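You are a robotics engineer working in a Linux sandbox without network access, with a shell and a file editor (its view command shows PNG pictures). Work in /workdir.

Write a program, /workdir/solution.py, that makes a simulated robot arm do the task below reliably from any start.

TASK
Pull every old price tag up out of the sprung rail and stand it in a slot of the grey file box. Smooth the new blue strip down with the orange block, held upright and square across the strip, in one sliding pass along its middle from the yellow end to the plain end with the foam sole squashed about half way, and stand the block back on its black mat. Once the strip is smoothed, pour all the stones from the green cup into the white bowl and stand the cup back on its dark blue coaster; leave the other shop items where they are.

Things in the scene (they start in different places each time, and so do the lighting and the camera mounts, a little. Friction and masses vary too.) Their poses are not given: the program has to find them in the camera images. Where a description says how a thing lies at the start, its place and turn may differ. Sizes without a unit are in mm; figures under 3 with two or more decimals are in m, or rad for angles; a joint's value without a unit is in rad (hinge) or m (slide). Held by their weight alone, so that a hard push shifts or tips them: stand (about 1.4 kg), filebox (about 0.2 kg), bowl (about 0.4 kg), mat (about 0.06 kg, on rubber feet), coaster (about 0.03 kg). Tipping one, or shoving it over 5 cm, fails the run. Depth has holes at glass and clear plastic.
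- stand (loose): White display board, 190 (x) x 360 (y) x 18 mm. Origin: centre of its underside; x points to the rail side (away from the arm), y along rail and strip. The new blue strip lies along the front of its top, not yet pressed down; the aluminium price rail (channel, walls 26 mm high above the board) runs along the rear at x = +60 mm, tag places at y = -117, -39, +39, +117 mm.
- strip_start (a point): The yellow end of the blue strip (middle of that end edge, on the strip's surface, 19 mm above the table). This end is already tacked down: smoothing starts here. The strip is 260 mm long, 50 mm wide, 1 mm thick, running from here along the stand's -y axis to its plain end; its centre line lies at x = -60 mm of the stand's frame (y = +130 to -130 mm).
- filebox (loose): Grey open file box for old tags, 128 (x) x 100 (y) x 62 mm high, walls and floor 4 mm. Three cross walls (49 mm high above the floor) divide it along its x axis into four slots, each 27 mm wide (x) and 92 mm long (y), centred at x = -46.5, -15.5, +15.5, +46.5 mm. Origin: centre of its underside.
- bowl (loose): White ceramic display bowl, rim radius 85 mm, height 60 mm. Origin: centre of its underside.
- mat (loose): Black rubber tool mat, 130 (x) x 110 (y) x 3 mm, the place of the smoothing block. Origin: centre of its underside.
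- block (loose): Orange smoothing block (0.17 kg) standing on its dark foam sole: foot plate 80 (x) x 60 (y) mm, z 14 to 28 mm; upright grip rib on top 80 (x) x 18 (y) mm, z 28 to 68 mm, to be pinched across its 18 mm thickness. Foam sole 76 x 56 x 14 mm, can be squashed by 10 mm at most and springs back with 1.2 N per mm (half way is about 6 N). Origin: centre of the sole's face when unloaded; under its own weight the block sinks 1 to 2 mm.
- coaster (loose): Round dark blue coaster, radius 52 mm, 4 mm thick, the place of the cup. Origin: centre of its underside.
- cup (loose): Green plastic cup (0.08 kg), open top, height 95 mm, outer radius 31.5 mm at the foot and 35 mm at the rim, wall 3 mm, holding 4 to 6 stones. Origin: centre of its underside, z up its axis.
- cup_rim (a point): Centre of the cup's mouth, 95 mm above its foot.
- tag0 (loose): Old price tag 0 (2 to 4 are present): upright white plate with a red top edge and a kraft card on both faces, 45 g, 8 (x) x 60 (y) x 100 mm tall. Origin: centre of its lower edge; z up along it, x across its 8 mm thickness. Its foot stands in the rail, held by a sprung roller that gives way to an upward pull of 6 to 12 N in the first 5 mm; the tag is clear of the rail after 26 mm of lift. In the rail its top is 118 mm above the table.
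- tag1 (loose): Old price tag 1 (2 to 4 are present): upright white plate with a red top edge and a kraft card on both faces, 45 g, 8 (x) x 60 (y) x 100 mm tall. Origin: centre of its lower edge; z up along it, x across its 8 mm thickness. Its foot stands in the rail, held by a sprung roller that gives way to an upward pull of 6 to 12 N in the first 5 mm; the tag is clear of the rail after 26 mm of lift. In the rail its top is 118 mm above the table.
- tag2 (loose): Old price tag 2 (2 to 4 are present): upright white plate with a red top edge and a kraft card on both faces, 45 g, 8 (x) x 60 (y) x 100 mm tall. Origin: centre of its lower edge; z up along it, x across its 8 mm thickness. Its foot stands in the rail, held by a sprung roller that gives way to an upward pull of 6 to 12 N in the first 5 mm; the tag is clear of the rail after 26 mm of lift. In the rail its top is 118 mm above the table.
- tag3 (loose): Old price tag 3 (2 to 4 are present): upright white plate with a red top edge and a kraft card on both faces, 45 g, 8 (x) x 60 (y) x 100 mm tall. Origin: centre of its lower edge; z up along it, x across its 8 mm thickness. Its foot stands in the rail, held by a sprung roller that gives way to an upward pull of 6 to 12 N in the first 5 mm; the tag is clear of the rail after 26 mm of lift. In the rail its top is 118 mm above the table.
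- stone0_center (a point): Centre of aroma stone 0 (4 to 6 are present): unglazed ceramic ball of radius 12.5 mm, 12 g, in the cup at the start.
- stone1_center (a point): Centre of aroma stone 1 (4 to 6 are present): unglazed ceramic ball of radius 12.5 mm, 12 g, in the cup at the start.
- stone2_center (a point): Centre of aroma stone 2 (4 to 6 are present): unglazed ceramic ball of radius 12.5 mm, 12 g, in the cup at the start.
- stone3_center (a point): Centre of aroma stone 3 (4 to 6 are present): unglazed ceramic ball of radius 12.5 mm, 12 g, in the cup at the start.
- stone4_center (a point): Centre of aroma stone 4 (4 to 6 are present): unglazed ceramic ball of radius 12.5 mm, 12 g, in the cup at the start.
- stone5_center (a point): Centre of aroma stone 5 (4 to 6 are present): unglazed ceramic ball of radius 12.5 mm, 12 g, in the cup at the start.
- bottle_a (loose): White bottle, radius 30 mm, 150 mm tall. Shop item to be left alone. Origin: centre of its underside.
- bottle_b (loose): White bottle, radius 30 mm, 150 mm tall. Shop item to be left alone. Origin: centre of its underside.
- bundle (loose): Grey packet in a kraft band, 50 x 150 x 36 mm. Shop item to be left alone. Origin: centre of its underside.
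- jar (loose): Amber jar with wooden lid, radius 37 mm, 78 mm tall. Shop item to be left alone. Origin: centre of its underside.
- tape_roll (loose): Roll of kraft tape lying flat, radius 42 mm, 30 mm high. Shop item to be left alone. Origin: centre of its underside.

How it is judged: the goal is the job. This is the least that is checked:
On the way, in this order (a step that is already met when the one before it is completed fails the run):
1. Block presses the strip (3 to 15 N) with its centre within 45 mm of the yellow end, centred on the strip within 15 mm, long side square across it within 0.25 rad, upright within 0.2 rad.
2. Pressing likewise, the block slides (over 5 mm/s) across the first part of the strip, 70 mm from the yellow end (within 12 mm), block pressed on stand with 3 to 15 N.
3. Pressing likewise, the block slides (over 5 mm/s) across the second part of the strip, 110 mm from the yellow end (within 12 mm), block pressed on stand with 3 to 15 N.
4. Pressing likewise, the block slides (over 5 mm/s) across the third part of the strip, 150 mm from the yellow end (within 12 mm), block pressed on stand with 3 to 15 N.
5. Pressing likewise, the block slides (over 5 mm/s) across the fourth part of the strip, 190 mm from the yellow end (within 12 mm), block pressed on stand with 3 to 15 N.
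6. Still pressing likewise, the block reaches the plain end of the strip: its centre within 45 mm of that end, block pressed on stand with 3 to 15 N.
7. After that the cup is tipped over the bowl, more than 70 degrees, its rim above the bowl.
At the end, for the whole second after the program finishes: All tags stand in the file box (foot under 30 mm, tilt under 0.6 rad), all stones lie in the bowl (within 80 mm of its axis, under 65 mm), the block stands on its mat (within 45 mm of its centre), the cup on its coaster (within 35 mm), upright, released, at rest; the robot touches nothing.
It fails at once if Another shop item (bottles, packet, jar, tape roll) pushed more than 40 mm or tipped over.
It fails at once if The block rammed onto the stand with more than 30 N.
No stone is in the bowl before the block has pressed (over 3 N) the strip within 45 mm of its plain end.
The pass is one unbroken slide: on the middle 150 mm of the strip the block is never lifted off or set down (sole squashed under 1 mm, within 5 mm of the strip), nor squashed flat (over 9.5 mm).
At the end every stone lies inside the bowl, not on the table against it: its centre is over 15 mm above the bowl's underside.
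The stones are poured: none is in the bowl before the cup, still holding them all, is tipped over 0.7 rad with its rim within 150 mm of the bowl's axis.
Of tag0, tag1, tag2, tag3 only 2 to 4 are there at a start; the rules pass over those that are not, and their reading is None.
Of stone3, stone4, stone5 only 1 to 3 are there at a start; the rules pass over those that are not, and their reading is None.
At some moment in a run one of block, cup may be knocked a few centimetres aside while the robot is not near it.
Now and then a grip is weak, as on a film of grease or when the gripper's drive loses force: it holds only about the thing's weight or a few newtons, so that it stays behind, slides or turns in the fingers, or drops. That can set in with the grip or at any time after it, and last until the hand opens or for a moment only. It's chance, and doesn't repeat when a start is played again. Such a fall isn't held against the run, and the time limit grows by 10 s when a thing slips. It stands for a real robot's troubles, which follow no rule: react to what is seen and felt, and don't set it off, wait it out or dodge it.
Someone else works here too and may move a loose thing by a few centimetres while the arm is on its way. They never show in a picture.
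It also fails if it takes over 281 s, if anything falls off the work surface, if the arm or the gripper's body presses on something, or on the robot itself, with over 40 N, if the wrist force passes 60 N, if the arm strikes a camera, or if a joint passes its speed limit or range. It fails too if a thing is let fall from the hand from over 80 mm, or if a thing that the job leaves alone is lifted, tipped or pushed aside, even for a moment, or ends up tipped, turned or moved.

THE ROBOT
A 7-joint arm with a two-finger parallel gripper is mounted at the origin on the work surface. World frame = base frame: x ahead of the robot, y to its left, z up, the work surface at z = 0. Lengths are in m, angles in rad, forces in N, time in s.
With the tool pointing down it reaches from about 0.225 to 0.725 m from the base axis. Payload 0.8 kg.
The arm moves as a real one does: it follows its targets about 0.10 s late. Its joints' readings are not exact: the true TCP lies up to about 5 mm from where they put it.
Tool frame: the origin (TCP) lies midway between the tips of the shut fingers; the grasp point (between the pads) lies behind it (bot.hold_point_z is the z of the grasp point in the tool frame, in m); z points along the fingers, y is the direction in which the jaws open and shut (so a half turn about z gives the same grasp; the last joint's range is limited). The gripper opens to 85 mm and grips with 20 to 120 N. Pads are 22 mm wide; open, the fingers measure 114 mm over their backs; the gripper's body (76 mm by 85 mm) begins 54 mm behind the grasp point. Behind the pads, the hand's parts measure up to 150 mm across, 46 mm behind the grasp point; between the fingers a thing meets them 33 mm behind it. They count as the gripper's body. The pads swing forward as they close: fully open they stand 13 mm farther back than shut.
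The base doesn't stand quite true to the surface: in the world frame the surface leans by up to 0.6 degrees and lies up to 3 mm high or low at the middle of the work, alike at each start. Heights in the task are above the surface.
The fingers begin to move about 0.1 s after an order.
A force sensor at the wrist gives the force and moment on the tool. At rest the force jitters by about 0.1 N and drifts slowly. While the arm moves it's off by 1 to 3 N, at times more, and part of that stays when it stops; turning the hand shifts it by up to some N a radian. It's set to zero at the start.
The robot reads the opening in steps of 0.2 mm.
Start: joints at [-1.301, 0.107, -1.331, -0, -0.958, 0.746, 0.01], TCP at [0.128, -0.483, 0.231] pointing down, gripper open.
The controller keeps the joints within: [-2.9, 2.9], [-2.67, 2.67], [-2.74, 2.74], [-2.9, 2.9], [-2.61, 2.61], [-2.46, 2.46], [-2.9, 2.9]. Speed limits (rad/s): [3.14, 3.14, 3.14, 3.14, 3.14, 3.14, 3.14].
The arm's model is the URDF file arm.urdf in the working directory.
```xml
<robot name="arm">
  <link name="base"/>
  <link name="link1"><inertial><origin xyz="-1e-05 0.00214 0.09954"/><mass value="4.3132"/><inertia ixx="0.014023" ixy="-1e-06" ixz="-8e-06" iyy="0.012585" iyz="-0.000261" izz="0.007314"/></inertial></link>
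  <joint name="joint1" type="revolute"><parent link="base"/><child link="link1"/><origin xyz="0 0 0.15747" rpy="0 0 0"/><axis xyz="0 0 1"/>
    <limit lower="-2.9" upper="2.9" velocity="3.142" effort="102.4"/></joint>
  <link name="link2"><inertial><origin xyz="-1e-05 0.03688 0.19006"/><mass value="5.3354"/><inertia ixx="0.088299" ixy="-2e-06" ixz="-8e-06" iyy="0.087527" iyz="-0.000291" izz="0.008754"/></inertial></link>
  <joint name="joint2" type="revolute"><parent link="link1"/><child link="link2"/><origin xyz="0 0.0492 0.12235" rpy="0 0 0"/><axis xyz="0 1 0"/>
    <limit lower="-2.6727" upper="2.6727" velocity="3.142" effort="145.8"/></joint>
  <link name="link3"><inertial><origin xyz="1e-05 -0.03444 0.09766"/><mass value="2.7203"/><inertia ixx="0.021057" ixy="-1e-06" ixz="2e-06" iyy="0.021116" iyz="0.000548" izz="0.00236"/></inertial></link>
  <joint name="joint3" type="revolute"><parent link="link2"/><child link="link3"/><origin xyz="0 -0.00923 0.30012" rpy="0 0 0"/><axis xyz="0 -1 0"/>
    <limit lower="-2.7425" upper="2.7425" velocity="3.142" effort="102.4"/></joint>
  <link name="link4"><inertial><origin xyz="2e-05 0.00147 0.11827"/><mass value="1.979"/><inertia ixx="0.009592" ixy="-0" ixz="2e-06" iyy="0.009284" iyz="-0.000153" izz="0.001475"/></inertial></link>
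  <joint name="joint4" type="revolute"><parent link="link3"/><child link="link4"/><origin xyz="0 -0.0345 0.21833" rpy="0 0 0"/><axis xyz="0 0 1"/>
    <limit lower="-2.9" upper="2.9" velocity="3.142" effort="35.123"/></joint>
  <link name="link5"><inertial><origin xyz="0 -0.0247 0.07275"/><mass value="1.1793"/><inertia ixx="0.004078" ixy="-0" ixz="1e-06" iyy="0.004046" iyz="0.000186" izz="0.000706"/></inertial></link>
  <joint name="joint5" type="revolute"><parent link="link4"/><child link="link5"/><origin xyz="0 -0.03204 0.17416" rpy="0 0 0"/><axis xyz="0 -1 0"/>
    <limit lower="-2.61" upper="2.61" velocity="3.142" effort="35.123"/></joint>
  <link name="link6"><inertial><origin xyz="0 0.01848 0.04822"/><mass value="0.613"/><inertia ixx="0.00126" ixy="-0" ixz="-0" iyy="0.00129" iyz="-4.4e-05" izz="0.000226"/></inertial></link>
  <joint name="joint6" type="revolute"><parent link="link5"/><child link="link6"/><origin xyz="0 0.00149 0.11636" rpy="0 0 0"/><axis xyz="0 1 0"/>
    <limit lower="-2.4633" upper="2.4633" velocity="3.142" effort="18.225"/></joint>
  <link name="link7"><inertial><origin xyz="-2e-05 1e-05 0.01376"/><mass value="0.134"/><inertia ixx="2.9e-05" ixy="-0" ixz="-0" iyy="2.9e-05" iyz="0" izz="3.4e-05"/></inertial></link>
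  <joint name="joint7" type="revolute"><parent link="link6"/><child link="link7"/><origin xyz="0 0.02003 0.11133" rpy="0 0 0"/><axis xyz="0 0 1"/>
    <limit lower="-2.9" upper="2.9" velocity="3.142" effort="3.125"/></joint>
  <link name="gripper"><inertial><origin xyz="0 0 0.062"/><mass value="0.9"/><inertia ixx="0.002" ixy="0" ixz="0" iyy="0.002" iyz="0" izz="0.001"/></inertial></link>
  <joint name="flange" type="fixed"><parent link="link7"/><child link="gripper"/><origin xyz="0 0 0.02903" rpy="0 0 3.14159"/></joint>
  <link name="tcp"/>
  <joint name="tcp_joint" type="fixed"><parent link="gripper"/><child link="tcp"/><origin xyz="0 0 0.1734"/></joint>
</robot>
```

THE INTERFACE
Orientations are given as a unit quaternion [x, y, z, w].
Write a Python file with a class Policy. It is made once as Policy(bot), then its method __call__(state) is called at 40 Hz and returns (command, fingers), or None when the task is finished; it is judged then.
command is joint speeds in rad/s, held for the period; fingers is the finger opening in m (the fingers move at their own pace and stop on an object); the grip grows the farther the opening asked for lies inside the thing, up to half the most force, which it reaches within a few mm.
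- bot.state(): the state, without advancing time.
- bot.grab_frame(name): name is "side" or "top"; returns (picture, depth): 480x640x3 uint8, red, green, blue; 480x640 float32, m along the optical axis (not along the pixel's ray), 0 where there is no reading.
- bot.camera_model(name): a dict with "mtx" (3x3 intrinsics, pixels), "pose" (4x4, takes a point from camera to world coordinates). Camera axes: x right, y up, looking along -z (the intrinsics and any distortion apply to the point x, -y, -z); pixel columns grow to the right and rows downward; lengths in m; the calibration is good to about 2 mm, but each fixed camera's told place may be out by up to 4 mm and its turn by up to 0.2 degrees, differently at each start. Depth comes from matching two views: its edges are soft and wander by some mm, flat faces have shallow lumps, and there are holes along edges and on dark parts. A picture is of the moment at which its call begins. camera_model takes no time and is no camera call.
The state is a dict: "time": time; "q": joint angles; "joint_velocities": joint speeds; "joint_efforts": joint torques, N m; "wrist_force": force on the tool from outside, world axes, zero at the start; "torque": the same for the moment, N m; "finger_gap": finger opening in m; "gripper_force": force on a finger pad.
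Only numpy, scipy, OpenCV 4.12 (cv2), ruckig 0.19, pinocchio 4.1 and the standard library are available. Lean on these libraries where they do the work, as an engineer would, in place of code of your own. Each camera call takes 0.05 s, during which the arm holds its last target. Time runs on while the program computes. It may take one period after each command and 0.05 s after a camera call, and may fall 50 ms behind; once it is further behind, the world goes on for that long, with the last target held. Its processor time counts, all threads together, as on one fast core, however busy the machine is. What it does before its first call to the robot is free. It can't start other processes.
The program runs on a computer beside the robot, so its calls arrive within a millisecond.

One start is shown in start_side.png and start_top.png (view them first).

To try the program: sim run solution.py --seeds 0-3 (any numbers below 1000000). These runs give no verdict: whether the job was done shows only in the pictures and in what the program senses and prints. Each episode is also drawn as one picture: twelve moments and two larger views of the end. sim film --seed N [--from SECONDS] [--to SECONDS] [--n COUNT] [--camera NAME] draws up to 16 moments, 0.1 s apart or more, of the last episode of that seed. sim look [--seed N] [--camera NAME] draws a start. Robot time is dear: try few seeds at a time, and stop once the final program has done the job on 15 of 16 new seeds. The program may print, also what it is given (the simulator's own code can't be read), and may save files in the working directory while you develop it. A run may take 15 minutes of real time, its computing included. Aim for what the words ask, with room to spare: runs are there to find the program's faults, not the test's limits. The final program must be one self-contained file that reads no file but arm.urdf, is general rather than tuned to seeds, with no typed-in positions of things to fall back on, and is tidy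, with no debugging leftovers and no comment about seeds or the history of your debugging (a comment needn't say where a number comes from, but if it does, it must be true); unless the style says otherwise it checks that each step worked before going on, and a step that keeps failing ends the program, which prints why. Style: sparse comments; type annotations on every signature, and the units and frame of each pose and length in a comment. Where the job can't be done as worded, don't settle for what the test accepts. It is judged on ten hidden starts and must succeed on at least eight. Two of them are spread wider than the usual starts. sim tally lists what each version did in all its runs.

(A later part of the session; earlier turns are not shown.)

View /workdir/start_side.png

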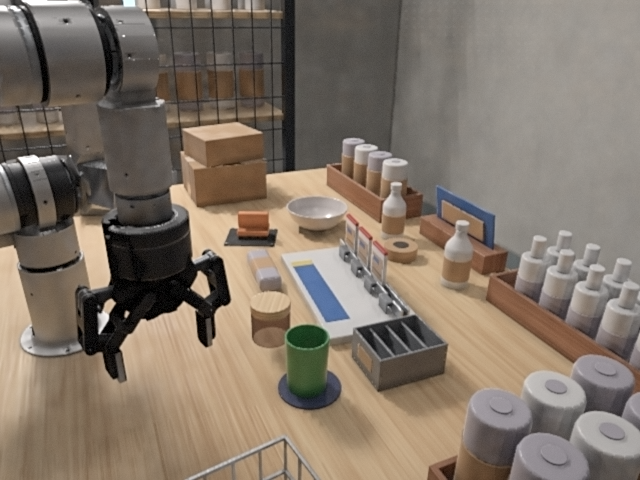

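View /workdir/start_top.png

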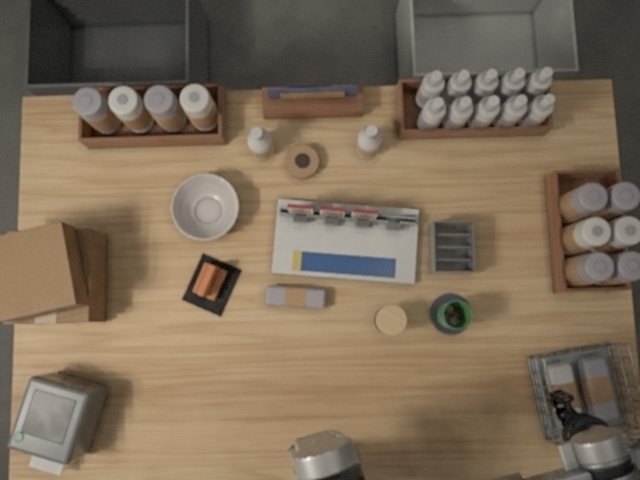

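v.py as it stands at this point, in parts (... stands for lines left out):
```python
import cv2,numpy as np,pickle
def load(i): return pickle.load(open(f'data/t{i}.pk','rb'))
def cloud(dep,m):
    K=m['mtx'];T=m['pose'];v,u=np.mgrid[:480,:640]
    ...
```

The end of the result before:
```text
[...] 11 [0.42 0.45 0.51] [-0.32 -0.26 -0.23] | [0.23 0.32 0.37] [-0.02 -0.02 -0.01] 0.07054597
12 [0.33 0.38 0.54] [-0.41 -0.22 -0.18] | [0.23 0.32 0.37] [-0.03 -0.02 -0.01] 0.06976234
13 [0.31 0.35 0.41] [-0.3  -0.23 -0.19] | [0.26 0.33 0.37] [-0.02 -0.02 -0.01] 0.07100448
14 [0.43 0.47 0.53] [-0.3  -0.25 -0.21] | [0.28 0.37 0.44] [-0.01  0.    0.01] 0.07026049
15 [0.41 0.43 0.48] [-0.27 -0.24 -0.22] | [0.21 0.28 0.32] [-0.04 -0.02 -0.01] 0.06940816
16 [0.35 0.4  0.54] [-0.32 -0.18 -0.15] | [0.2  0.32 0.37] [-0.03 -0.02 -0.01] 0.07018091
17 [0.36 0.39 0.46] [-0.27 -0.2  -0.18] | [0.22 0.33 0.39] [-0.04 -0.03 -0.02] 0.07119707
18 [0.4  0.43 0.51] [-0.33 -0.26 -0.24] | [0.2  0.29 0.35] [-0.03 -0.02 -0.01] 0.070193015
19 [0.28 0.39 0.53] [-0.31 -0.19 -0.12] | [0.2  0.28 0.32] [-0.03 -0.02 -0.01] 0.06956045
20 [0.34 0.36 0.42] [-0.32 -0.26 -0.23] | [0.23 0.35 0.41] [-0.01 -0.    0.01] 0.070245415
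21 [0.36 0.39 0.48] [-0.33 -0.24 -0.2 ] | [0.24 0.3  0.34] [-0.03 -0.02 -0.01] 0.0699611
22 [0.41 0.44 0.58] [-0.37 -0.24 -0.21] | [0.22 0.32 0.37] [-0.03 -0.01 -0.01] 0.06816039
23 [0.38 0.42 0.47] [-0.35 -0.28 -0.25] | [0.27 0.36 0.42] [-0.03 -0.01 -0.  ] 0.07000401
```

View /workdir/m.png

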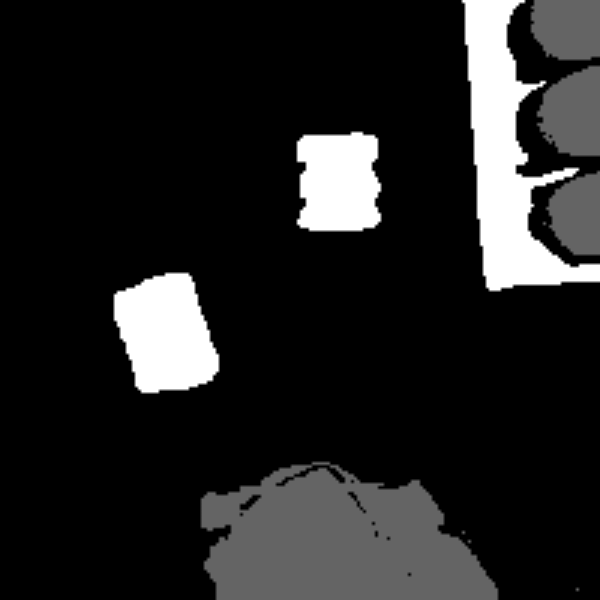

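```bash
cd /workdir; python3 - <<'E'
from ed import Ed
a=Ed('a.py');b=Ed('b.py')
a.R('''    """A step cannot be completed."""
''','''    """The job cannot go on."""


class Setback(Exception):
    """A step went wrong and may be tried again."""
''')
a.R("""        self.is_red = self.red > 0.25
""","""        self.is_red = (self.red > 0.17) & (self.blue > -0.22 * self.red)
        self.is_orange = (self.red > 0.25) & ~self.is_red
""")
a.R("& ~self.is_red & ~self.is_green","& (self.red < 0.25) & ~self.is_red & ~self.is_green")
a.R("""class Grid:""",'''def grown(mask: Array, size: int) -> Array:
    return cv2.dilate(mask.astype(np.uint8), np.ones((size, size), np.uint8)) > 0


def closed(mask: Array, size: int) -> Array:
    return ~grown(~grown(mask, size), size)


def opened(mask: Array, size: int) -> Array:
    return grown(~grown(~mask, size), size)


class Grid:''')
a.B("        def grown(mask","        tall =","")
a.R("closed(self.is_red & grown(self.between(0.018, 0.09), 5), 3), tall","closed(self.is_orange & ~grown(self.is_red, 3) & grown(self.between(0.018, 0.11), 5), 3), tall")
a.R("grown(~grown(~(core & dark), 2), 7)","grown(opened(core & dark, 2), 7)")
a.R("closed(self.is_green & ~tall & ~(self.height < 0.004), 21), tall","closed(self.is_green & self.between(0.004, 0.15), 21), self.height > 0.15")
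a.B("    def locate(","    def _search",'''    def locate(self, shape: Shape, near: Optional[Array] = None) -> Optional[Array]:
        """Pose (m, world) of the upright shape, up to its symmetry, near an earlier pose if one is given."""
        own, hidden = self.masks(shape)
        guess, score = self._search(shape, own, hidden, near)
        if score < 0.2:
            return None
        lift = 0.0  # m: a dropped block or cup may stand on something
        if shape is BLOCK or shape is CUP:
            points = self.cloud(own, self.camera.on_table(*guess))
            heights = points[np.linalg.norm(points[:, :2], axis=1) < shape.reach, 2]
            if len(heights) < 100:
                return None
            lift = np.percentile(heights, 95) - shape.hull[:, 2].max()
            lift = lift if lift > 0.008 else 0.0
        return self._fit_outline(shape, guess, lift, own, hidden)

''')
a.R("hidden: Array) -> tuple[Array, float]:","hidden: Array, near: Optional[Array]) -> tuple[Array, float]:")
a.B("        plan = cv2.warpPerspective","        best, best_score = np.zeros",'''        half = int(shape.reach / cell) + 4
        likeness = np.where(own, 1, np.where(hidden, 0.4, 0))
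        clutter = np.maximum(likeness, self.height > 0.012) if shape is BOX else likeness
        likeness, clutter = (cv2.copyMakeBorder(cv2.warpPerspective(np.float32(picture), warp, size),
                                                half, half, half, half, cv2.BORDER_CONSTANT)
                             for picture in (likeness, clutter))
        cells = low + cell * np.dstack(np.meshgrid(np.arange(size[0]), np.arange(size[1])))
        allowed = None if near is None else np.uint8(np.linalg.norm(cells - near[:2, 3], axis=2) < 0.1)
''')
a.B("            template = inside","            if score >",'''            scores = (cv2.matchTemplate(likeness, inside / inside.sum(), cv2.TM_CCORR)
                      - 0.7 * cv2.matchTemplate(clutter, border / border.sum(), cv2.TM_CCORR))
            _, score, _, at = cv2.minMaxLoc(scores, allowed)
''')
a.B("    def _fit_outline","        rest = ",'''    def _fit_outline(self, shape: Shape, guess: Array, lift: float, own: Array, hidden: Array) -> Optional[Array]:
        """Refine x, y (m, table frame) and yaw until the outline of the shape, raised by lift (m), fits the mask."""
''')
a.B("        def outside(","            corners = corners[cv2",'''        def placed(params: Array) -> Array:
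            return self.camera.on_table(params[0], params[1], 0.0 if shape.round else params[2]) @ shift(z=lift)

        def outside(params: Array, pixels: Array) -> Array:
            hull = shape.hull.copy()
            if shape is CUP:  # its rim fixes its place; its foot is free to be off, as when it stands askew
                hull[hull[:, 2] < CUP_HEIGHT / 2, :2] += params[4:]
            corners = self.camera.project(apply(placed(params), hull))
''')
a.R("3 * params[3], 0.01 * (params[2] - guess[2])]","3 * params[3], 0.01 * (params[2] - guess[2]), 150 * params[4:]]")
a.R("params = np.r_[guess, 0.0]  # the last one is how far blur swells the mask, in pixels","params = np.r_[guess, 0.0, 0.0, 0.0]  # then the mask's swelling by blur (pixels) and the foot's offset (m)")
a.R("[0.002, 0.002, 0.03, 1.0]","[0.002, 0.002, 0.03, 1.0, 0.002, 0.002]")
a.R("""        return self.camera.on_table(params[0], params[1], 0.0 if shape.round else params[2])

""","""        return placed(params)

""")
a.R("(self.red > 0.17) & ~(self.height < 0.06)","self.is_red & ~(self.height < 0.06)")
a.R("""            if len(edge) > 15:
""","""            if len(edge) > 15 and np.ptp(edge[:, 1]) > 0.04:
""")
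a.s+='''
    def red_edges(self) -> list[Array]:
        """Pixel masks of the red edges of the tags, wherever they are."""
        labels, count = ndimage.label(self.is_red & ~(self.height > 0.14))
        sizes = np.bincount(labels.ravel(), minlength=count + 1)
        return [labels == label for label in range(1, count + 1) if sizes[label] >= 20]

    def is_filed(self, edge: Array, box: Array) -> bool:
        """Whether the tag with this red edge stands in the box (pose: m, world)."""
        points = self.cloud(edge, box)
        if len(points) < 5:
            return False
        x, y, _ = np.median(points, axis=0)
        return bool(abs(x) < 0.085 and abs(y) < 0.03 and 0.082 < np.percentile(points[:, 2], 80) < 0.118)

    def stones_in(self, cup: Array) -> bool:
        """Whether anything that is not green shows through the mouth of the cup (pose: m, world)."""
        mouth = np.zeros(self.depth.shape, np.uint8)
        cv2.fillConvexPoly(mouth, np.int32(self.camera.project(apply(cup, circle(0.027, CUP_HEIGHT)))), 1)
        return int(np.sum((mouth > 0) & (self.red > -0.03) & (self.red + self.blue > -0.2))) > 12
'''
a.w()
b.B("        uncovered = cv2.morph","class Relief",'''        return int(opened(uncovered, 2).sum()) > 30


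def cup_turn(views: Sequence[View], cup: Array, pivot: Array) -> Optional[float]:
    """Angle (rad) by which the cup has turned from its pose about the y axis of pivot (both m, world)."""
    clouds = [view.cloud(opened(view.is_green, 3), pivot) for view in views]
    clouds = [points[np.linalg.norm(points, axis=1) < 0.11][::3] for points in clouds]
    clouds = [points for points in clouds if len(points) > 30]
    if not clouds:
        return None
    to_cup = np.linalg.inv(cup) @ pivot

    def residuals(params: Array) -> Array:  # the angle, then each camera's offset (m)
        moved = np.concatenate([points + offset for points, offset in zip(clouds, params[1:].reshape(-1, 3))])
        x, y, z = apply(to_cup @ turn("y", -params[0]), moved).T
        radial, along = np.hypot(x, y), np.clip(z, 0, CUP_HEIGHT)
        wall = np.hypot(radial - (0.031 + 0.0035 * along / CUP_HEIGHT), z - along)
        foot = np.hypot(z, np.maximum(0, radial - 0.031))
        return np.r_[np.minimum(wall, foot), 0.7 * params[1:]]

    fits = [least_squares(residuals, np.r_[angle, np.zeros(3 * len(clouds))], loss="soft_l1", f_scale=0.003,
                          x_scale=np.r_[0.05, np.full(3 * len(clouds), 0.003)], max_nfev=15)
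            for angle in (0.0, -0.7, 0.7, -1.5, 1.5)]
    return float(min(fits, key=lambda fit: fit.cost).x[0])


''')
b.B("class Relief","    def highest",'''class Relief:
    """Highest point (m, world z) seen in each cell of the workspace."""

    def __init__(self) -> None:
        self.grid = Grid(0.01)
        self.top = np.zeros(self.grid.shape, np.float32)
        self.floors: dict[float, Array] = {}  # m: by a ball's radius, the lowest z of its centre in each cell

    def update(self, view: View, arm_pixels: Array) -> None:
        points = view.points[view.valid & ~arm_pixels & ~grown(view.height > 0.3, 11)]
        seen = np.full(self.grid.shape, -np.inf, np.float32)
        np.maximum.at(seen, self.grid.index(points), points[:, 2])
        self.top = np.where(np.isfinite(seen), np.maximum(seen, 0), self.top)
        self.floors = {}

    def erase(self, pose: Array, radius: float) -> None:
        """Forget the thing within radius (m) of a pose (m, world), which is about to be taken."""
        row, col = self.grid.index(pose[:3, 3])
        cv2.circle(self.top, (int(col), int(row)), round(radius / self.grid.cell), 0.0, -1)
        self.floors = {}

    def room(self, centres: Array, radius: float) -> float:
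        """Least height (m) over the scene of balls of this radius (m) at the centres (m, world)."""
        if radius not in self.floors:
            half = int(radius / self.grid.cell)
            squares = np.sum((np.mgrid[-half:half + 1, -half:half + 1] * self.grid.cell) ** 2, axis=0)
            self.floors[radius] = ndimage.grey_dilation(self.top, footprint=squares <= radius ** 2,
                                                        structure=np.sqrt(np.maximum(radius ** 2 - squares, 0)))
        return float(np.min(centres[:, 2] - self.floors[radius][self.grid.index(centres)]))

''')
b.B("    def pixels(","            depths =",'''    def pixels(self, q: Array, camera: Camera, loaded: bool) -> Array:
        """Mask of the pixels that the arm, and its load if it has one, may cover."""
        mask = np.zeros(camera.rays.shape[:2], np.uint8)
        load = {0.055 if loaded else 0.015: self.tcp(q)[:3, 3] - np.outer([0.0, 0.04 * loaded], UP)}
        for radius, centres in {**self.balls(q), **load}.items():
''')
b.s=b.s[:b.s.index("class Dropped")]+'''def ranked(options: Sequence[Any], cost: Callable[[Any], float]) -> list[Any]:
    """The options of finite cost, cheapest first."""
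    costs = [cost(option) for option in options]
    return [options[i] for i in np.argsort(costs) if np.isfinite(costs[i])]


@dataclass
class Load:
    name: str
    width: float  # m: the fingers' opening on it
    hang: float  # m: how far it may reach below the TCP


class Robot:
    """Motion, touch and sight; its Steps methods yield one command per period."""

    CRUISE = 0.17  # m, world z: the empty hand travels no lower
    FIRM = 20.0  # N on a pad: the least of a sound grip
    BUMP = 24.0  # N at the wrist: more than any part of the job takes

    def __init__(self, bot: Any) -> None:
        self.arm, self.relief = Arm(), Relief()
        self.state = bot.state()
        self.q = np.array(self.state["q"])  # rad: the joints' target
        self.fingers = 0.085  # m: the opening asked for
        self.load: Optional[Load] = None
        self.top, self.side = Camera(bot, "top"), Camera(bot, "side")

    @property
    def pose(self) -> Array:
        """Target TCP pose (m, world)."""
        return self.arm.tcp(self.q)

    @property
    def actual(self) -> Array:
        """Measured TCP pose (m, world)."""
        return self.arm.tcp(np.array(self.state["q"]))

    @property
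    def force(self) -> Array:
        """N, world axes."""
        return np.array(self.state["wrist_force"])

    @property
    def gap(self) -> float:
        """Finger opening (m)."""
        return float(self.state["finger_gap"])

    @property
    def firm(self) -> bool:
        return bool(self.state["gripper_force"] > self.FIRM)

    # ---- planning

    def plan(self, path: Path, q: Array) -> Optional[Array]:
        length, angle = extent(path)
        return self.arm.track(path, q, int(max(3, length / 0.02, angle / 0.08)))

    def rehearse(self, paths: Sequence[Path], q: Array) -> Optional[Array]:
        """Joints along paths followed in turn from q; None if the arm cannot follow them."""
        joints = np.array([q])
        for path in paths:
            more = self.plan(path, joints[-1])
            if more is None:
                return None
            joints = np.r_[joints, more]
        return joints

    def clearance(self, joints: Sequence[Array]) -> float:
        """Least room (m) that the arm has at these joints, over the scene and from itself."""
        room = np.inf
        for q in joints:
            balls = self.arm.balls(q)
            room = min(room, self.arm.self_clearance(balls),
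                       *(self.relief.room(centres, radius) for radius, centres in balls.items()))
        return room

    def strain(self, poses: Sequence[Array]) -> float:
        """How hard the TCP poses (m, world) are to take up; infinite if out of reach or too tight."""
        joints = []
        for pose in poses:
            joints.append(self.arm.posture(pose))
            if joints[-1] is None:
                return np.inf
        room = self.clearance(joints)
        if room < 0.005:
            return np.inf
        bend = np.max((np.abs(joints) / Arm.LIMITS)[:, 2:], axis=0)
        stretch = max(0.0, np.max(np.array(joints)[:, 2]) + 0.9)
        return float(np.sum(bend ** 6) + 2 * stretch + 40 * max(0.0, 0.025 - room))

    def route(self, q: Array, goal: Array, load: Optional[Load]) -> Optional[tuple[list[Path], Array]]:
        """Paths up, across and down from q to a pose (m, world), and the joints on arrival."""
        start = self.arm.tcp(q)
        way = swing(start, goal, False)
        ground = self.relief.highest(np.array([way(share)[:3, 3] for share in np.linspace(0, 1, 30)]), 0.055)
        lowest = max(self.CRUISE, ground + 0.03) if load is None else ground + load.hang + 0.02
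        for level, long_way in itertools.product(lowest + np.array([0.0, 0.04, 0.1]), (False, True)):
            first, last = (shift(z=max(0.0, level - pose[2, 3])) @ pose for pose in (start, goal))
            paths = [straight(start, first), swing(first, last, long_way), straight(last, goal)]
            joints = [np.array([q])]
            while len(joints) <= len(paths) and joints[-1] is not None:
                joints.append(self.plan(paths[len(joints) - 1], joints[-1][-1]))
            if joints[-1] is not None and self.clearance(joints[2][::2]) > 0.01:
                return paths, joints[-1][-1]
        return None

    def workable(self, q: Array, load: Optional[Load], paths: Sequence[Path]) -> Optional[Array]:
        """Joints after travelling from q to the paths and following them; None if that cannot be done."""
        route = self.route(q, paths[0](0.0), load)
        joints = None if route is None else self.rehearse(paths, route[1])
        return None if joints is None or self.clearance(joints[::2]) < 0.0 else joints[-1]

    def either_way(self, *poses: Array) -> Array:
        """The first of these TCP poses (m, world) or its half turn, whichever suits the wrist in them all."""
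        def wrist(flip: Array) -> float:
            joints = [self.arm.posture(pose @ flip) for pose in poses]
            if any(q is None or abs(q[6]) > 2.6 for q in joints):
                return np.inf
            return abs(joints[0][6] - self.q[6]) + max(abs(q[6]) for q in joints)

        flips = ranked([np.eye(4), HALF_TURN], wrist)
        if not flips:
            raise Setback("the place is out of reach")
        return poses[0] @ flips[0]

    # ---- moving

    def tick(self, q: Array) -> Steps:
        speeds = (q - self.q) / DT
        speeds /= max(1.0, np.abs(speeds).max() / 2.4)
        self.q = self.q + speeds * DT
        yield speeds, self.fingers
        if self.load is not None and self.gap < 0.5 * self.load.width:
            name, self.load = self.load.name, None
            yield from self.brake(speeds)
            raise Setback(f"the {name} slipped out of the fingers")

    def brake(self, speeds: Array) -> Steps:
        """Come to rest from these joint speeds (rad/s)."""
        for share in np.linspace(0.85, 0.0, 7):
            yield from self.tick(self.q + share * speeds * DT)

    def halt(self) -> Steps:
        """Stop where the arm is, rather than at the target that it lags."""
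        here = np.array(self.state["q"])
        while np.abs(here - self.q).max() > 1e-9:
            yield from self.tick(here)

    def step_to(self, pose: Array) -> Steps:
        """One period's move to a nearby pose (m, world)."""
        yield from self.tick(self.arm.solve(pose, self.q, 1, 0.0)[0])

    def wait(self, seconds: float) -> Steps:
        for _ in range(round(seconds / DT)):
            yield from self.tick(self.q)

    def wake(self) -> Steps:
        """Stir every joint, since they start a little off the controller's target, and take up their readings."""
        start = self.q
        for share in timing(3.0, 12.0):
            yield from self.tick(start + share * np.array([0.04, -0.05, 0.04, 0.04, 0.04, 0.04, 0.04]))
        yield from self.wait(0.5)
        self.q = np.array(self.state["q"])

    def follow(self, path: Path, speed: float = 0.4, spin: float = 1.4,
               stop: Optional[Callable[[], bool]] = None) -> Steps:
        """Follow a path within speed (m/s) and spin (rad/s); True if stop ended it early."""
        length, angle = extent(path)
        if length < 1e-4 and angle < 1e-3:
            return False
        joints = self.plan(path, self.q)
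        if joints is None:
            raise Setback("the arm cannot follow the path")
        spline = CubicSpline(np.linspace(0, 1, len(joints)), joints)
        swept = np.abs(np.diff(joints, axis=0)).max() * (len(joints) - 1)  # rad
        push = 1.0 if self.load is None else 0.7  # m/s^2
        bump = max(self.BUMP, np.linalg.norm(self.force) + 6)
        for share in timing(1 / max(length / speed, angle / spin, swept / 1.8), push / max(length, swept / 4)):
            yield from self.tick(spline(share))
            if stop is not None and stop():
                yield from self.halt()
                return True
            if np.linalg.norm(self.force) > bump:
                yield from self.halt()
                raise Setback("the hand met something in its way")
        return False

    def line(self, goal: Array, speed: float = 0.3, stop: Optional[Callable[[], bool]] = None) -> Steps:
        """Straight move to a pose (m, world) at speed (m/s); True if stop ended it early."""
        return (yield from self.follow(straight(self.pose, goal), speed, stop=stop))

    def lift(self, height: float, speed: float = 0.3) -> Steps:
        """Go straight up by height (m) at speed (m/s)."""
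        yield from self.line(shift(z=height) @ self.pose, speed)

    def travel(self, goal: Array) -> Steps:
        """Go over everything to a pose (m, world)."""
        route = self.route(self.q, goal, self.load)
        if route is None:
            raise Setback("there is no route to the next place")
        for path in route[0]:
            yield from self.follow(path, 0.45 if self.load is None else 0.3)

    # ---- touch

    def feel(self, seconds: float = 0.2) -> Steps:
        """Mean wrist force (N, world axes) with the arm at rest."""
        forces = []
        for _ in range(round(seconds / DT)):
            yield from self.tick(self.q)
            forces.append(self.force)
        return np.mean(forces, axis=0)

    def touch(self, goal: Array, speed: float, limit: float) -> Steps:
        """Straight move to a pose (m, world) at speed (m/s) that ends if resisted with limit (N); True if it was."""
        yield from self.wait(0.1)
        way = goal[:3, 3] - self.pose[:3, 3]
        way /= np.linalg.norm(way) + 1e-9
        zero = yield from self.feel(0.15)
        recent = deque([zero], maxlen=2)

        def resisted() -> bool:
            recent.append(self.force)
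            change = zero - np.mean(recent, axis=0)
            return bool(change @ way > limit or np.linalg.norm(change) > limit + 6)

        if (yield from self.line(goal, speed, resisted)):
            return True
        yield from self.wait(0.2)
        return resisted()

    def open(self, opening: float) -> Steps:
        """Set the fingers to an opening (m), letting go of any load."""
        self.load, self.fingers = None, opening
        for _ in range(40):
            yield from self.tick(self.q)
            if abs(self.gap - opening) < 0.002:
                break

    def grip(self, load: Load) -> Steps:
        """Close on the load and check that the fingers hold it firmly."""
        self.fingers = 0.0
        gaps = []
        while len(gaps) < 10 or (gaps[-6] - gaps[-1] > 0.0003 and len(gaps) < 80):
            yield from self.tick(self.q)
            gaps.append(self.gap)
        if abs(self.gap - load.width) > 0.003 + 0.05 * load.width:
            raise Setback(f"the fingers missed the {load.name}")
        if not self.firm:
            raise Setback(f"the grip on the {load.name} is weak")
        self.load = load

    def back_out(self) -> Steps:
        """Get clear of whatever the hand was doing."""
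        if self.load is not None:
            yield from self.lift(0.03, 0.1)
            return
        if self.fingers < self.gap + 0.004:
            yield from self.open(min(0.085, max(0.024, self.gap + 0.016)))
        if self.pose[2, 3] < self.CRUISE:
            yield from self.line(self.pose @ shift(z=-0.06), 0.12)

    # ---- sight

    def hides(self, q: Array, points: Array) -> bool:
        """Whether the arm at q would hide any of the points (m, world) from the top camera."""
        cols, rows = np.clip(self.top.project(points), 0, [639, 479]).astype(int).T
        return bool(self.arm.pixels(q, self.top, self.load is not None)[rows, cols].any())

    def uncover(self, points: Array) -> Steps:
        """Move until the top camera sees the points (m, world)."""
        if not self.hides(self.q, points):
            return
        now = self.pose
        bearing, reach = heading(now[:3, 3]), float(np.linalg.norm(now[:2, 3]))
        rise = max(0.0, self.CRUISE - now[2, 3])
        poses = [turn("z", angle) @ shift(x=radius - reach, z=rise) @ turn("z", -bearing) @ now
                 for angle in np.linspace(-1.2, 1.2, 13) for radius in (0.28, 0.4, 0.52)]
        for pose in sorted(poses, key=lambda pose: apart(pose, now)):
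            q = self.arm.posture(pose)
            if q is None or self.hides(q, points):
                continue
            pose[2, 3] = max(pose[2, 3], self.relief.highest(pose[None, :3, 3], 0.08) + 0.1)
            route = self.route(self.q, pose, self.load)
            if route is not None and not self.hides(route[1], points):
                yield from self.travel(pose)
                return

    def look(self) -> Steps:
        """A view from the top camera, once the arm has come to rest."""
        yield from self.wait(0.15)
        view = self.top.look(2)
        self.relief.update(view, self.arm.pixels(self.q, self.top, self.load is not None))
        return view
'''
b.w()
a.R("from dataclasses import","import itertools\nfrom collections import deque\nfrom dataclasses import")
a.R('''def apply(''','''HALF_TURN = turn("z", np.pi)
DOWN = turn("x", np.pi)  # the tool pointing down, its jaws along y


def apply(''')
E
cat > src/c.py <<'E'


# ---------------------------------------------------------------- the job

TAG_GRIP = 0.068  # m from a tag's foot up to the TCP
BLOCK_GRIP = 0.028  # m from the block's sole up to the TCP: the fingertips rest on its foot plate
HELD_TAG = Load("tag", 0.008, TAG_GRIP + 0.02)
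HELD_BLOCK = Load("block", 0.018, BLOCK_GRIP + 0.02)
HELD_CUP = Load("cup", 0.068, 0.08)
PRESS, FOAM = 6.0, 1200.0  # N, N/m
POUR_TILT = 1.92  # rad
PAD = shift(z=-0.019)  # m, tool frame: where the pads meet the cup
BACK_OFF = shift(z=-0.08)  # m, tool frame: from a grasp of the cup to where the fingers are clear of it
BEARINGS = np.arange(16) * np.pi / 8  # rad


@dataclass
class Sighting:
    shape: Shape
    pose: Array  # m, world
    views: tuple[View, View]  # top, side


@dataclass
class Pour:
    bowl: Array  # m, world
    bearing: float  # rad, bowl frame: the way the cup is tipped
    twist: float  # rad: the cup's turn about its own axis
    hold: Array  # m, cup frame: the TCP

    def tcp(self, tilt: float) -> Array:
        """TCP pose (m, world) with the cup tipped by tilt (rad), its lip as low over the bowl as its foot allows."""
        foot_drop = CUP_HEIGHT * (np.cos(tilt) + np.hypot(np.cos(tilt), 0.1)) / 2  # m below the lip
        lip = self.bowl @ turn("z", self.bearing) @ shift(x=-0.022, z=BOWL_HEIGHT + 0.014 + foot_drop)
        return lip @ turn("y", tilt) @ shift(x=-CUP_RADIUS, z=-CUP_HEIGHT) @ turn("z", self.twist) @ self.hold

    def path(self, first: float, last: float) -> Path:
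        """From one tilt (rad) to another."""
        return lambda share: self.tcp(first + share * (last - first))


def cup_hold(lean: float, flip: float) -> Array:
    """TCP pose (m, cup frame) that comes in along the cup's x axis, lean (rad) off the vertical."""
    return shift(z=CUP_HEIGHT - 0.019) @ turn("y", np.pi - lean) @ turn("z", flip) @ np.linalg.inv(PAD)


class Job:
    def __init__(self, robot: Robot) -> None:
        self.robot = robot
        self.known: dict[str, Array] = {}  # m, world: where each thing was last seen
        self.tag_count = 0
        self.tags_seated = 0
        self.fill_way = np.zeros(3)  # world: the box's x axis, pointing the way in which its slots are filled
        self.hold = np.eye(4)  # m, the held thing's frame: the TCP
        self.smoothed = False
        self.poured = False

    def run(self) -> Steps:
        yield from self.robot.wake()
        yield from self.persist("surveying the table", self.survey, 3)
        while (yield from self.persist("filing the tags", self.file_next_tag, 6)):
            pass
        yield from self.persist("smoothing the strip", self.smooth_strip, 6)
        yield from self.persist("pouring the stones", self.pour_stones, 6)
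        yield from self.persist("tidying up", self.tidy, 4)
        print("Done: the tags are filed, the strip is smoothed and the stones are poured.")

    def persist(self, what: str, step: Callable[[], Steps], tries: int) -> Steps:
        """Run a step, which picks up from whatever is in the hand, until it ends without a setback."""
        for attempt in range(tries):
            try:
                if attempt:
                    yield from self.robot.back_out()
                return (yield from step())
            except Setback as setback:
                print(f"{self.robot.state['time']:.1f} s, {what}: {setback}.")
        raise Failure(f"{what} went wrong {tries} times running, for the reasons above")

    # ---- looking

    def survey(self) -> Steps:
        view = yield from self.robot.look()
        for shape in (STAND, BOX, BOWL, BLOCK, CUP):
            if self.spot(view, shape) is None:
                raise Setback(f"the {shape.name} is not to be seen")
        self.known[MAT.name], self.known[COASTER.name] = self.known[BLOCK.name], self.known[CUP.name]
        self.tag_count = len(view.rail_tags(self.known[STAND.name]))
        self.fill_way = -self.known[BOX.name][:3, 3]

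    def spot(self, view: View, shape: Shape) -> Optional[Array]:
        """Pose (m, world) of the shape in the view, which is also remembered."""
        if shape is STAND:
            pose = view.locate_stand()
        else:
            pose = view.locate(shape, None if shape is BLOCK or shape is CUP else self.known.get(shape.name))
        if pose is not None:
            self.known[shape.name] = pose
        return pose

    def find(self, shape: Shape) -> Steps:
        """A fresh Sighting of the shape, for which the arm makes way."""
        robot = self.robot
        for margin in (0.01, 0.04, 0.1):  # m
            around = np.r_[shape.hull, shape.hull * (1 + margin / shape.reach), np.zeros((1, 3))]
            yield from robot.uncover(apply(self.known[shape.name], around))
            view = yield from robot.look()
            pose = self.spot(view, shape)
            if pose is not None and not robot.hides(robot.q, apply(pose, shape.hull)):
                return Sighting(shape, pose, (view, robot.side.look(1)))
        raise Setback(f"the {shape.name} is not to be seen standing upright")

    def confirm(self, seen: Sighting) -> Steps:
        """Check that the thing has not been moved since it was sighted."""
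        yield from self.robot.wait(0.1)
        if any(old.camera.look(1).has_moved(old, seen.shape, seen.pose) for old in seen.views):
            raise Setback(f"the {seen.shape.name} has been moved")

    # ---- tags

    def file_next_tag(self) -> Steps:
        """File one tag; False if they are all in the box already."""
        if self.robot.load is None:
            stand = yield from self.find(STAND)
            tags = stand.views[0].rail_tags(stand.pose)
            if tags:
                yield from self.pull_tag(stand, min(tags, key=lambda tag: apart(tag, self.known[BOX.name])))
            elif not (yield from self.fetch_stray_tag()):
                return False
        yield from self.seat_tag()
        return True

    def pull_tag(self, stand: Sighting, tag: Array) -> Steps:
        """Pull the tag at this pose (m, world) clear of the rail."""
        robot = self.robot
        self.hold = shift(z=TAG_GRIP) @ turn("z", np.pi / 2) @ DOWN
        grasp = robot.either_way(tag @ self.hold)
        robot.fingers = 0.036
        yield from robot.travel(grasp @ shift(z=-0.05))
        yield from self.confirm(stand)
        if (yield from robot.touch(grasp, 0.08, 6.0)):
            raise Setback("the fingers met something on the way down to the tag")
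        yield from self.confirm(stand)
        yield from self.centre_on_tag()
        yield from robot.grip(HELD_TAG)
        yield from robot.line(robot.pose @ shift(z=-0.015), 0.025)
        yield from robot.line(robot.pose @ shift(z=-0.03), 0.08)
        yield from robot.wait(0.15)

    def centre_on_tag(self) -> Steps:
        """Close slowly, giving way along the jaws; the distance given is the camera's error there."""
        robot = self.robot
        zero = yield from robot.feel()
        start, given = robot.pose, 0.0  # m along the jaws
        for tick in range(70):
            robot.fingers = max(0.0, 0.026 - 0.022 * DT * tick)
            push = (robot.force - zero) @ start[:3, 1]  # N
            given += np.clip(0.004 * (push - np.clip(push, -0.4, 0.4)), -0.015, 0.015) * DT
            yield from robot.step_to(start @ shift(y=given))
            if tick > 45 and robot.firm and abs(push) < 0.4:
                break
        if abs(given) < 0.012:
            robot.arm.bias -= given * start[:3, 1]

    def seat_tag(self) -> Steps:
        """Stand the held tag in the next slot, leaning on the side away from the slots still to be filled."""
        robot = self.robot
        box = yield from self.find(BOX)
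        frame = box.pose if box.pose[:3, 0] @ self.fill_way > 0 else box.pose @ HALF_TURN
        self.fill_way = frame[:3, 0]
        view = box.views[0]
        filed = max(self.tags_seated, sum(view.is_filed(edge, frame) for edge in view.red_edges()))
        slot = frame @ shift(x=SLOTS[min(filed, len(SLOTS) - 1)], z=BOX_FLOOR)
        seat = robot.either_way(slot @ self.hold)
        yield from robot.travel(shift(z=0.1) @ seat)
        yield from self.confirm(box)
        for aside in (0.0, 0.006, -0.006, None):  # m across the slot
            if aside is None:
                raise Setback("the tag does not go down into its slot")
            place = shift(*(aside * self.fill_way)) @ seat
            yield from robot.line(shift(z=robot.pose[2, 3] - place[2, 3]) @ place, 0.05)
            if not (yield from robot.touch(shift(z=0.012) @ place, 0.05, 3.0)):
                yield from robot.touch(shift(z=-0.012) @ place, 0.015, 2.0)
            if robot.pose[2, 3] < place[2, 3] + 0.034:  # lower than its foot could be on a wall's top
                break
            yield from robot.lift(0.015, 0.08)
        print("seat", robot.actual[:3, 3] - seat[:3, 3], robot.arm.bias, filed)
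        yield from robot.lift(0.001)
        yield from robot.open(0.014)
        self.tags_seated = filed + 1
        yield from robot.line(shift(*(-0.012 * self.fill_way)) @ robot.pose, 0.04)
        yield from robot.lift(0.06, 0.12)

    def fetch_stray_tag(self) -> Steps:
        """Pick up a tag that has fallen; False if there is none."""
        box = yield from self.find(BOX)
        view = box.views[0]
        filed = sum(view.is_filed(edge, box.pose) for edge in view.red_edges())
        print("filed", filed, "of", self.tag_count, len(view.red_edges()))
        return False

    # ---- strip

    def smooth_strip(self) -> Steps:
        if not self.smoothed:
            if self.robot.load is None:
                yield from self.take_block()
            yield from self.make_pass()
        yield from self.return_block()

    def take_block(self) -> Steps:
        robot = self.robot
        block = yield from self.find(BLOCK)
        grasp = robot.either_way(block.pose @ shift(z=MAT_TOP + BLOCK_GRIP) @ DOWN)
        robot.fingers = 0.05
        yield from robot.travel(grasp @ shift(z=-0.055))
        yield from self.confirm(block)
        if (yield from robot.touch(grasp @ shift(z=-0.014), 0.06, 4.0)):
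            raise Setback("the fingers met something on the way down to the block")
        yield from self.confirm(block)
        yield from robot.open(0.028)
        if not (yield from robot.touch(grasp @ shift(z=0.016), 0.015, 1.5)):
            raise Setback("the fingertips did not find the block's foot plate")
        print("block touch", (np.linalg.inv(grasp) @ robot.actual)[:3, 3])
        yield from robot.grip(HELD_BLOCK)
        robot.relief.erase(block.pose, BLOCK.reach)
        yield from robot.lift(0.045, 0.08)

    def make_pass(self) -> Steps:
        robot = self.robot
        stand = yield from self.find(STAND)
        start, end = (stand.pose @ shift(STRIP_X, y, STRIP_Z + BLOCK_GRIP) @ DOWN
                      for y in (STRIP_HALF - 0.01, 0.006 - STRIP_HALF))
        way, normal = end[:3, 3] - start[:3, 3], stand.pose[:3, 2]
        start = robot.either_way(start, end)
        yield from robot.travel(start @ shift(z=-0.04))
        yield from self.confirm(stand)
        yield from robot.touch(start @ shift(z=-0.012), 0.04, 3.0)
        if robot.pose[2, 3] > start[2, 3] + 0.014:
            yield from robot.lift(0.008)
        yield from robot.wait(0.25)
        zero = yield from robot.feel(0.3)
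        if not (yield from robot.touch(start @ shift(z=0.025), 0.015, PRESS - 1.5)):
            raise Setback("the block did not meet the strip")
        for _ in range(3):
            yield from robot.wait(0.2)
            press = ((yield from robot.feel()) - zero) @ normal
            yield from robot.line(robot.pose @ shift(z=np.clip((PRESS - press) / FOAM, -0.004, 0.004)))
        print("press", press, (np.linalg.inv(start) @ robot.actual)[:3, 3], robot.state["time"])
        yield from self.slide(way, normal, zero)
        self.smoothed = True
        yield from robot.lift(0.045, 0.08)

    def slide(self, way: Array, normal: Array, zero: Array) -> Steps:
        """Slide along way (m, world), trimming the depth by the force along normal over zero (N, world)."""
        robot = self.robot
        start, length = robot.pose, float(np.linalg.norm(way))
        press, trim, presses = PRESS, 0.0, []  # N, m
        for share in [*timing(0.05 / length, 0.2 / length), *[1.0] * 12]:
            press += 0.1 * ((robot.force - zero) @ normal - press)
            excess = press - np.clip(press, PRESS - 0.5, PRESS + 0.5)
            limit = 0.002 if abs(excess) < 1.5 else 0.02  # m: small while the sensor's error could explain it
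            if abs(trim) < limit or trim * excess < 0:
                trim += excess / FOAM * DT
            presses.append(press)
            yield from robot.step_to(shift(*(share * way + trim * normal)) @ start)
            if not 1.0 < press < 15.0:
                raise Failure(f"the pass was broken, the block pressing with {press:.1f} N")
        print("pass", min(presses), max(presses), trim)

    def return_block(self) -> Steps:
        """See the block stand on its mat, carrying it there if it does not."""
        robot = self.robot
        if robot.load is None:
            if (yield from self.stands_on(BLOCK, MAT, 0.028)):
                return
            yield from self.take_block()
        mat = yield from self.find(MAT)
        seat = robot.either_way(mat.pose @ shift(z=MAT_TOP + BLOCK_GRIP) @ DOWN)
        yield from robot.travel(seat @ shift(z=-0.04))
        yield from self.confirm(mat)
        yield from self.set_down(seat)
        yield from robot.open(0.045)
        left = robot.actual
        self.known[BLOCK.name] = mat.pose
        yield from robot.lift(0.07)
        if not (yield from self.stands_on(BLOCK, MAT, 0.028)):
            raise Setback("the block is not on its mat")
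        error = (self.known[BLOCK.name] - left)[:3, 3] @ left[:3, 1]  # m: the jaws had centred the block
        print("block left", error)
        if abs(error) < 0.012:
            robot.arm.bias += error * left[:3, 1]

    def set_down(self, seat: Array) -> Steps:
        """Lower the load until it is felt to stand, at about this TCP pose (m, world)."""
        robot = self.robot
        if not ((yield from robot.touch(shift(z=0.012) @ seat, 0.04, 3.0))
                or (yield from robot.touch(shift(z=-0.018) @ seat, 0.015, 2.0))):
            raise Setback(f"the {robot.load.name} met no support")
        print("set down", robot.actual[:3, 3] - seat[:3, 3])

    def stands_on(self, thing: Shape, base: Shape, within: float) -> Steps:
        """Whether the thing is seen within a distance (m) of the middle of its base."""
        seen = yield from self.find(thing)
        self.spot(seen.views[0], base)
        return apart(seen.pose, self.known[base.name]) < within

    # ---- stones

    def pour_stones(self) -> Steps:
        robot = self.robot
        if robot.load is not None and not self.poured and (yield from self.cup_has_turned()):
            yield from self.return_cup()
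        if not self.poured:
            if robot.load is None:
                yield from self.take_cup()
            yield from self.pour()
        yield from self.return_cup()
        cup = yield from self.find(CUP)
        if cup.views[0].stones_in(cup.pose):
            self.poured = False
            raise Setback("there are stones left in the cup")

    def plan_pour(self, q: Array, bowl: Array, hold: Array) -> Optional[Pour]:
        """The easiest Pour over the bowl (m, world) from q, the TCP being at hold (m, cup frame)."""
        robot = self.robot
        pours = [Pour(bowl, bearing, twist, hold) for bearing in BEARINGS for twist in (-0.5, 0.0, 0.5)]
        for pour in ranked(pours, lambda pour: robot.strain([pour.tcp(POUR_TILT), pour.tcp(0.0)]))[:8]:
            if robot.workable(q, HELD_CUP, [pour.path(0.0, POUR_TILT), pour.path(POUR_TILT, 0.0)]) is not None:
                return pour
        return None

    def plan_cup_grasp(self, cup: Array) -> tuple[Array, Array]:
        """A grasp from which the cup (m, world) can be poured: TCP pose (m, world), and in the cup's frame."""
        robot = self.robot
        for lean in (0.96, 1.15, 0.8):  # rad
            holds = [cup_hold(lean, flip) for flip in (0.0, np.pi)]
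            grasps = [(cup @ turn("z", bearing) @ hold, hold) for bearing in BEARINGS for hold in holds]
            for grasp, hold in ranked(grasps, lambda option: robot.strain([option[0], option[0] @ BACK_OFF]))[:6]:
                q = robot.workable(robot.q, None, [straight(grasp @ BACK_OFF, grasp)])
                if q is not None and (self.poured or self.plan_pour(q, self.known[BOWL.name], hold)):
                    return grasp, hold
        raise Setback("there is no room to take the cup and pour from it")

    def take_cup(self) -> Steps:
        robot = self.robot
        cup = yield from self.find(CUP)
        robot.relief.erase(cup.pose, CUP_RADIUS + 0.015)
        grasp, self.hold = self.plan_cup_grasp(cup.pose @ shift(z=COASTER_TOP))
        robot.fingers = 0.085
        yield from robot.travel(grasp @ BACK_OFF)
        yield from self.confirm(cup)
        if (yield from robot.touch(grasp, 0.06, 4.0)) and apart(robot.pose, grasp) > 0.006:
            raise Setback("the fingers met something on the way to the cup")
        yield from robot.grip(HELD_CUP)
        yield from robot.lift(0.035, 0.08)

    def cup_has_turned(self) -> Steps:
        """Whether the cup has turned in the fingers; if so the hold is brought up to date."""
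        robot = self.robot
        yield from robot.wait(0.1)
        tcp = robot.actual
        angle = cup_turn([robot.top.look(1), robot.side.look(1)], tcp @ np.linalg.inv(self.hold), tcp @ PAD)
        print("turn", angle)
        if angle is None or abs(angle) < 0.17:
            return False
        self.hold = self.hold @ PAD @ turn("y", -angle) @ np.linalg.inv(PAD)
        return True

    def pour(self) -> Steps:
        robot = self.robot
        bowl = yield from self.find(BOWL)
        pour = self.plan_pour(robot.q, bowl.pose, self.hold)
        if pour is None:
            yield from self.return_cup()
            raise Setback("the cup cannot be poured as it is held")
        yield from robot.travel(pour.tcp(0.0))
        yield from self.confirm(bowl)
        for first, last, spin in ((0.0, 0.7, 0.8), (0.7, POUR_TILT, 0.3)):  # rad, rad, rad/s
            yield from robot.follow(pour.path(first, last), spin=spin)
            yield from robot.wait(1.0 if last == POUR_TILT else 0.0)
            if (yield from self.cup_has_turned()):
                yield from self.return_cup()
                raise Setback("the cup turned in the fingers")
        self.poured = True
        yield from robot.follow(pour.path(POUR_TILT, 0.0), spin=1.0)

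    def return_cup(self) -> Steps:
        """See the cup stand on its coaster, carrying it there if it does not."""
        robot = self.robot
        if robot.load is None:
            if (yield from self.stands_on(CUP, COASTER, 0.02)):
                return
            yield from self.take_cup()
        coaster = yield from self.find(COASTER)
        robot.relief.erase(coaster.pose, CUP_RADIUS + 0.015)
        for _ in range(3):
            seat = self.plan_cup_seat(coaster.pose)
            yield from robot.travel(shift(z=0.035) @ seat)
            if not (yield from self.cup_has_turned()):
                break
        yield from self.confirm(coaster)
        yield from self.set_down(seat)
        yield from robot.open(0.085)
        self.known[CUP.name] = coaster.pose
        yield from robot.line(robot.pose @ BACK_OFF, 0.12)

    def plan_cup_seat(self, coaster: Array) -> Array:
        """TCP pose (m, world) that stands the held cup on the coaster (m, world)."""
        robot = self.robot
        seats = [coaster @ shift(z=COASTER_TOP) @ turn("z", bearing) @ self.hold for bearing in BEARINGS]
        for seat in ranked(seats, lambda seat: robot.strain([seat, seat @ BACK_OFF])):
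            paths = [straight(shift(z=0.035) @ seat, seat), straight(seat, seat @ BACK_OFF)]
            if robot.workable(robot.q, robot.load, paths) is not None:
                return seat
        raise Setback("there is no room to stand the cup on its coaster")

    # ---- the end

    def tidy(self) -> Steps:
        """Put back the block or the cup if it has been knocked since, and see both in their places."""
        if self.robot.load is not HELD_CUP:
            yield from self.return_block()
        yield from self.return_cup()
        if not (yield from self.stands_on(CUP, COASTER, 0.02)):
            raise Setback("the cup is not on its coaster")


class Policy:
    def __init__(self, bot: Any) -> None:
        self.robot = Robot(bot)
        self.steps = Job(self.robot).run()

    def __call__(self, state: dict[str, Any]) -> Optional[Command]:
        self.robot.state = state
        try:
            return next(self.steps)
        except StopIteration:
            return None
        except Failure as failure:
            print(f"Stopped: {failure}.")
            return None
E
sh mk.sh; cat > t1.py <<'E'
from fr import *
import plt,time
for i in range(24):
    r=Robot(plt.Bot(pickle.load(open(f'data/t{i}.pk','rb'))));v=r.top.look(2)
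    P={s.name:v.locate(s) for s in(STRIP,BOX,BOWL,BLOCK,CUP,MAT,COASTER)}
    own,hid=v.masks(BOX);far=shift(.24,-.53)
    c=P['cup']@shift(z=.004);tcp=c@turn('z',i)@cup_hold(.96,0);vs=[v,r.side.look(1)];t=time.time()
    a=[cup_turn(vs,tcp@PAD@turn('y',e)@np.linalg.inv(PAD)@np.linalg.inv(cup_hold(.96,0)),tcp@PAD)+e for e in(0,.4,-1.1)]
    mouth = np.zeros(v.depth.shape, np.uint8);cv2.fillConvexPoly(mouth, np.int32(v.camera.project(apply(P['cup'], circle(0.027, CUP_HEIGHT)))), 1)
    print(i,[k for k in P if P[k] is None],round(v._search(BOX,own,hid,None)[1],2),round(v._search(BOX,own,hid,far)[1],2),len(v.rail_tags(v.locate_stand())),len(v.red_edges()),int(np.sum((mouth > 0) & (v.red > -0.03) & (v.red + v.blue > -0.2))),np.array(a).round(2),round((time.time()-t)/3,3),P['cup'][:3,3],P['block'][2,3].round(4))
b,r=setup('15076')
for t in(101,120):
    b.seek(t);v=r.top.look(2);box=v.locate(BOX,shift(.5,-.44));print(v.locate(BLOCK)[:3,3],box[:3,3],[v.is_filed(e,box) for e in v.red_edges()],v.locate(MAT,shift(.37,-.3)) is None,v.locate(COASTER,shift(.36,.24)) is None)
E
python3 t1.py
```

```text
0 [] 0.84 0.71 3 3 122 [0.03 0.03 0.03] 0.079 [ 0.44  0.41 -0.  ] 0.0025
1 [] 0.8 0.71 3 3 29 [-0.  0. -0.] 0.09 [ 0.31 -0.35  0.  ] 0.0017
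2 [] 0.79 0.71 4 4 19 [0.02 0.02 0.02] 0.09 [0.36 0.25 0.  ] 0.0016
3 [] 0.82 0.66 4 4 60 [-0.01 -0.01 -0.01] 0.086 [0.44 0.32 0.  ] 0.0083
4 [] 0.8 0.66 4 4 57 [-0.02 -0.02 -0.02] 0.074 [ 0.42  0.34 -0.01] -0.0014
5 [] 0.83 0.69 4 4 174 [0.01 0.01 0.01] 0.095 [ 0.35 -0.38  0.01] 0.0031
6 [] 0.83 0.71 2 2 53 [-0.    3.18 -3.11] 0.07 [ 0.36  0.37 -0.01] -0.0023
7 [] 0.78 0.67 4 5 31 [0.04 0.04 0.04] 0.072 [ 0.34  0.37 -0.  ] 0.0016
8 ['coaster'] 0.83 0.71 2 3 53 [-0.02 -0.02 -0.02] 0.087 [0.38 0.25 0.  ] 0.0047
9 [] 0.71 0.71 3 3 20 [0. 0. 0.] 0.09 [ 0.36  0.37 -0.  ] 0.001
10 [] 0.81 0.68 4 4 109 [0.02 0.02 0.02] 0.099 [ 0.37 -0.36  0.01] 0.0003
11 ['mat'] 0.84 0.68 3 3 179 [-0.05 -0.05 -0.05] 0.075 [ 0.41  0.36 -0.  ] 0.0007
12 [] 0.78 0.74 2 4 74 [-0.01  3.15 -3.13] 0.09 [0.39 0.23 0.  ] 0.0053
13 [] 0.83 0.72 3 3 64 [0. 0. 0.] 0.091 [ 0.46 -0.32  0.01] 0.0044
14 [] 0.86 0.7 4 7 32 [0.01 0.01 0.01] 0.098 [ 0.4  -0.33  0.01] 0.0024
15 ['mat', 'coaster'] 0.76 0.71 2 2 259 [0. 0. 0.] 0.098 [ 0.39 -0.22  0.  ] 0.0001
16 [] 0.82 0.73 2 2 32 [ 0.02  0.02 -3.11] 0.089 [0.36 0.27 0.  ] 0.0083
17 ['coaster'] 0.69 0.69 3 3 18 [0.01 0.01 0.01] 0.116 [ 0.29 -0.32  0.  ] -0.0007
18 [] 0.83 0.72 4 4 82 [0.01 0.01 0.01] 0.101 [ 0.42 -0.33  0.  ] 0.0016
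19 [] 0.74 0.74 2 2 128 [0.   0.01 0.  ] 0.082 [ 0.4  0.2 -0. ] 0.0024
20 [] 0.69 0.69 2 2 55 [0.01 0.01 0.01] 0.081 [0.35 0.39 0.  ] 0.0081
21 [] 0.72 0.72 4 4 94 [-0. -0. -0.] 0.112 [ 0.4  -0.42  0.01] 0.0057
22 [] 0.83 0.68 3 3 114 [-0.04 -0.04 -0.04] 0.091 [ 0.34  0.31 -0.  ] 0.0038
23 [] 0.82 0.7 3 5 71 [-0.02 -0.02 -0.02] 0.085 [0.34 0.33 0.  ] 0.0083
[ 0.37 -0.29  0.  ] [ 0.52 -0.43  0.  ] [True, False] False False
[ 0.37 -0.29  0.  ] [ 0.52 -0.43  0.  ] [False, True, False] False False
```

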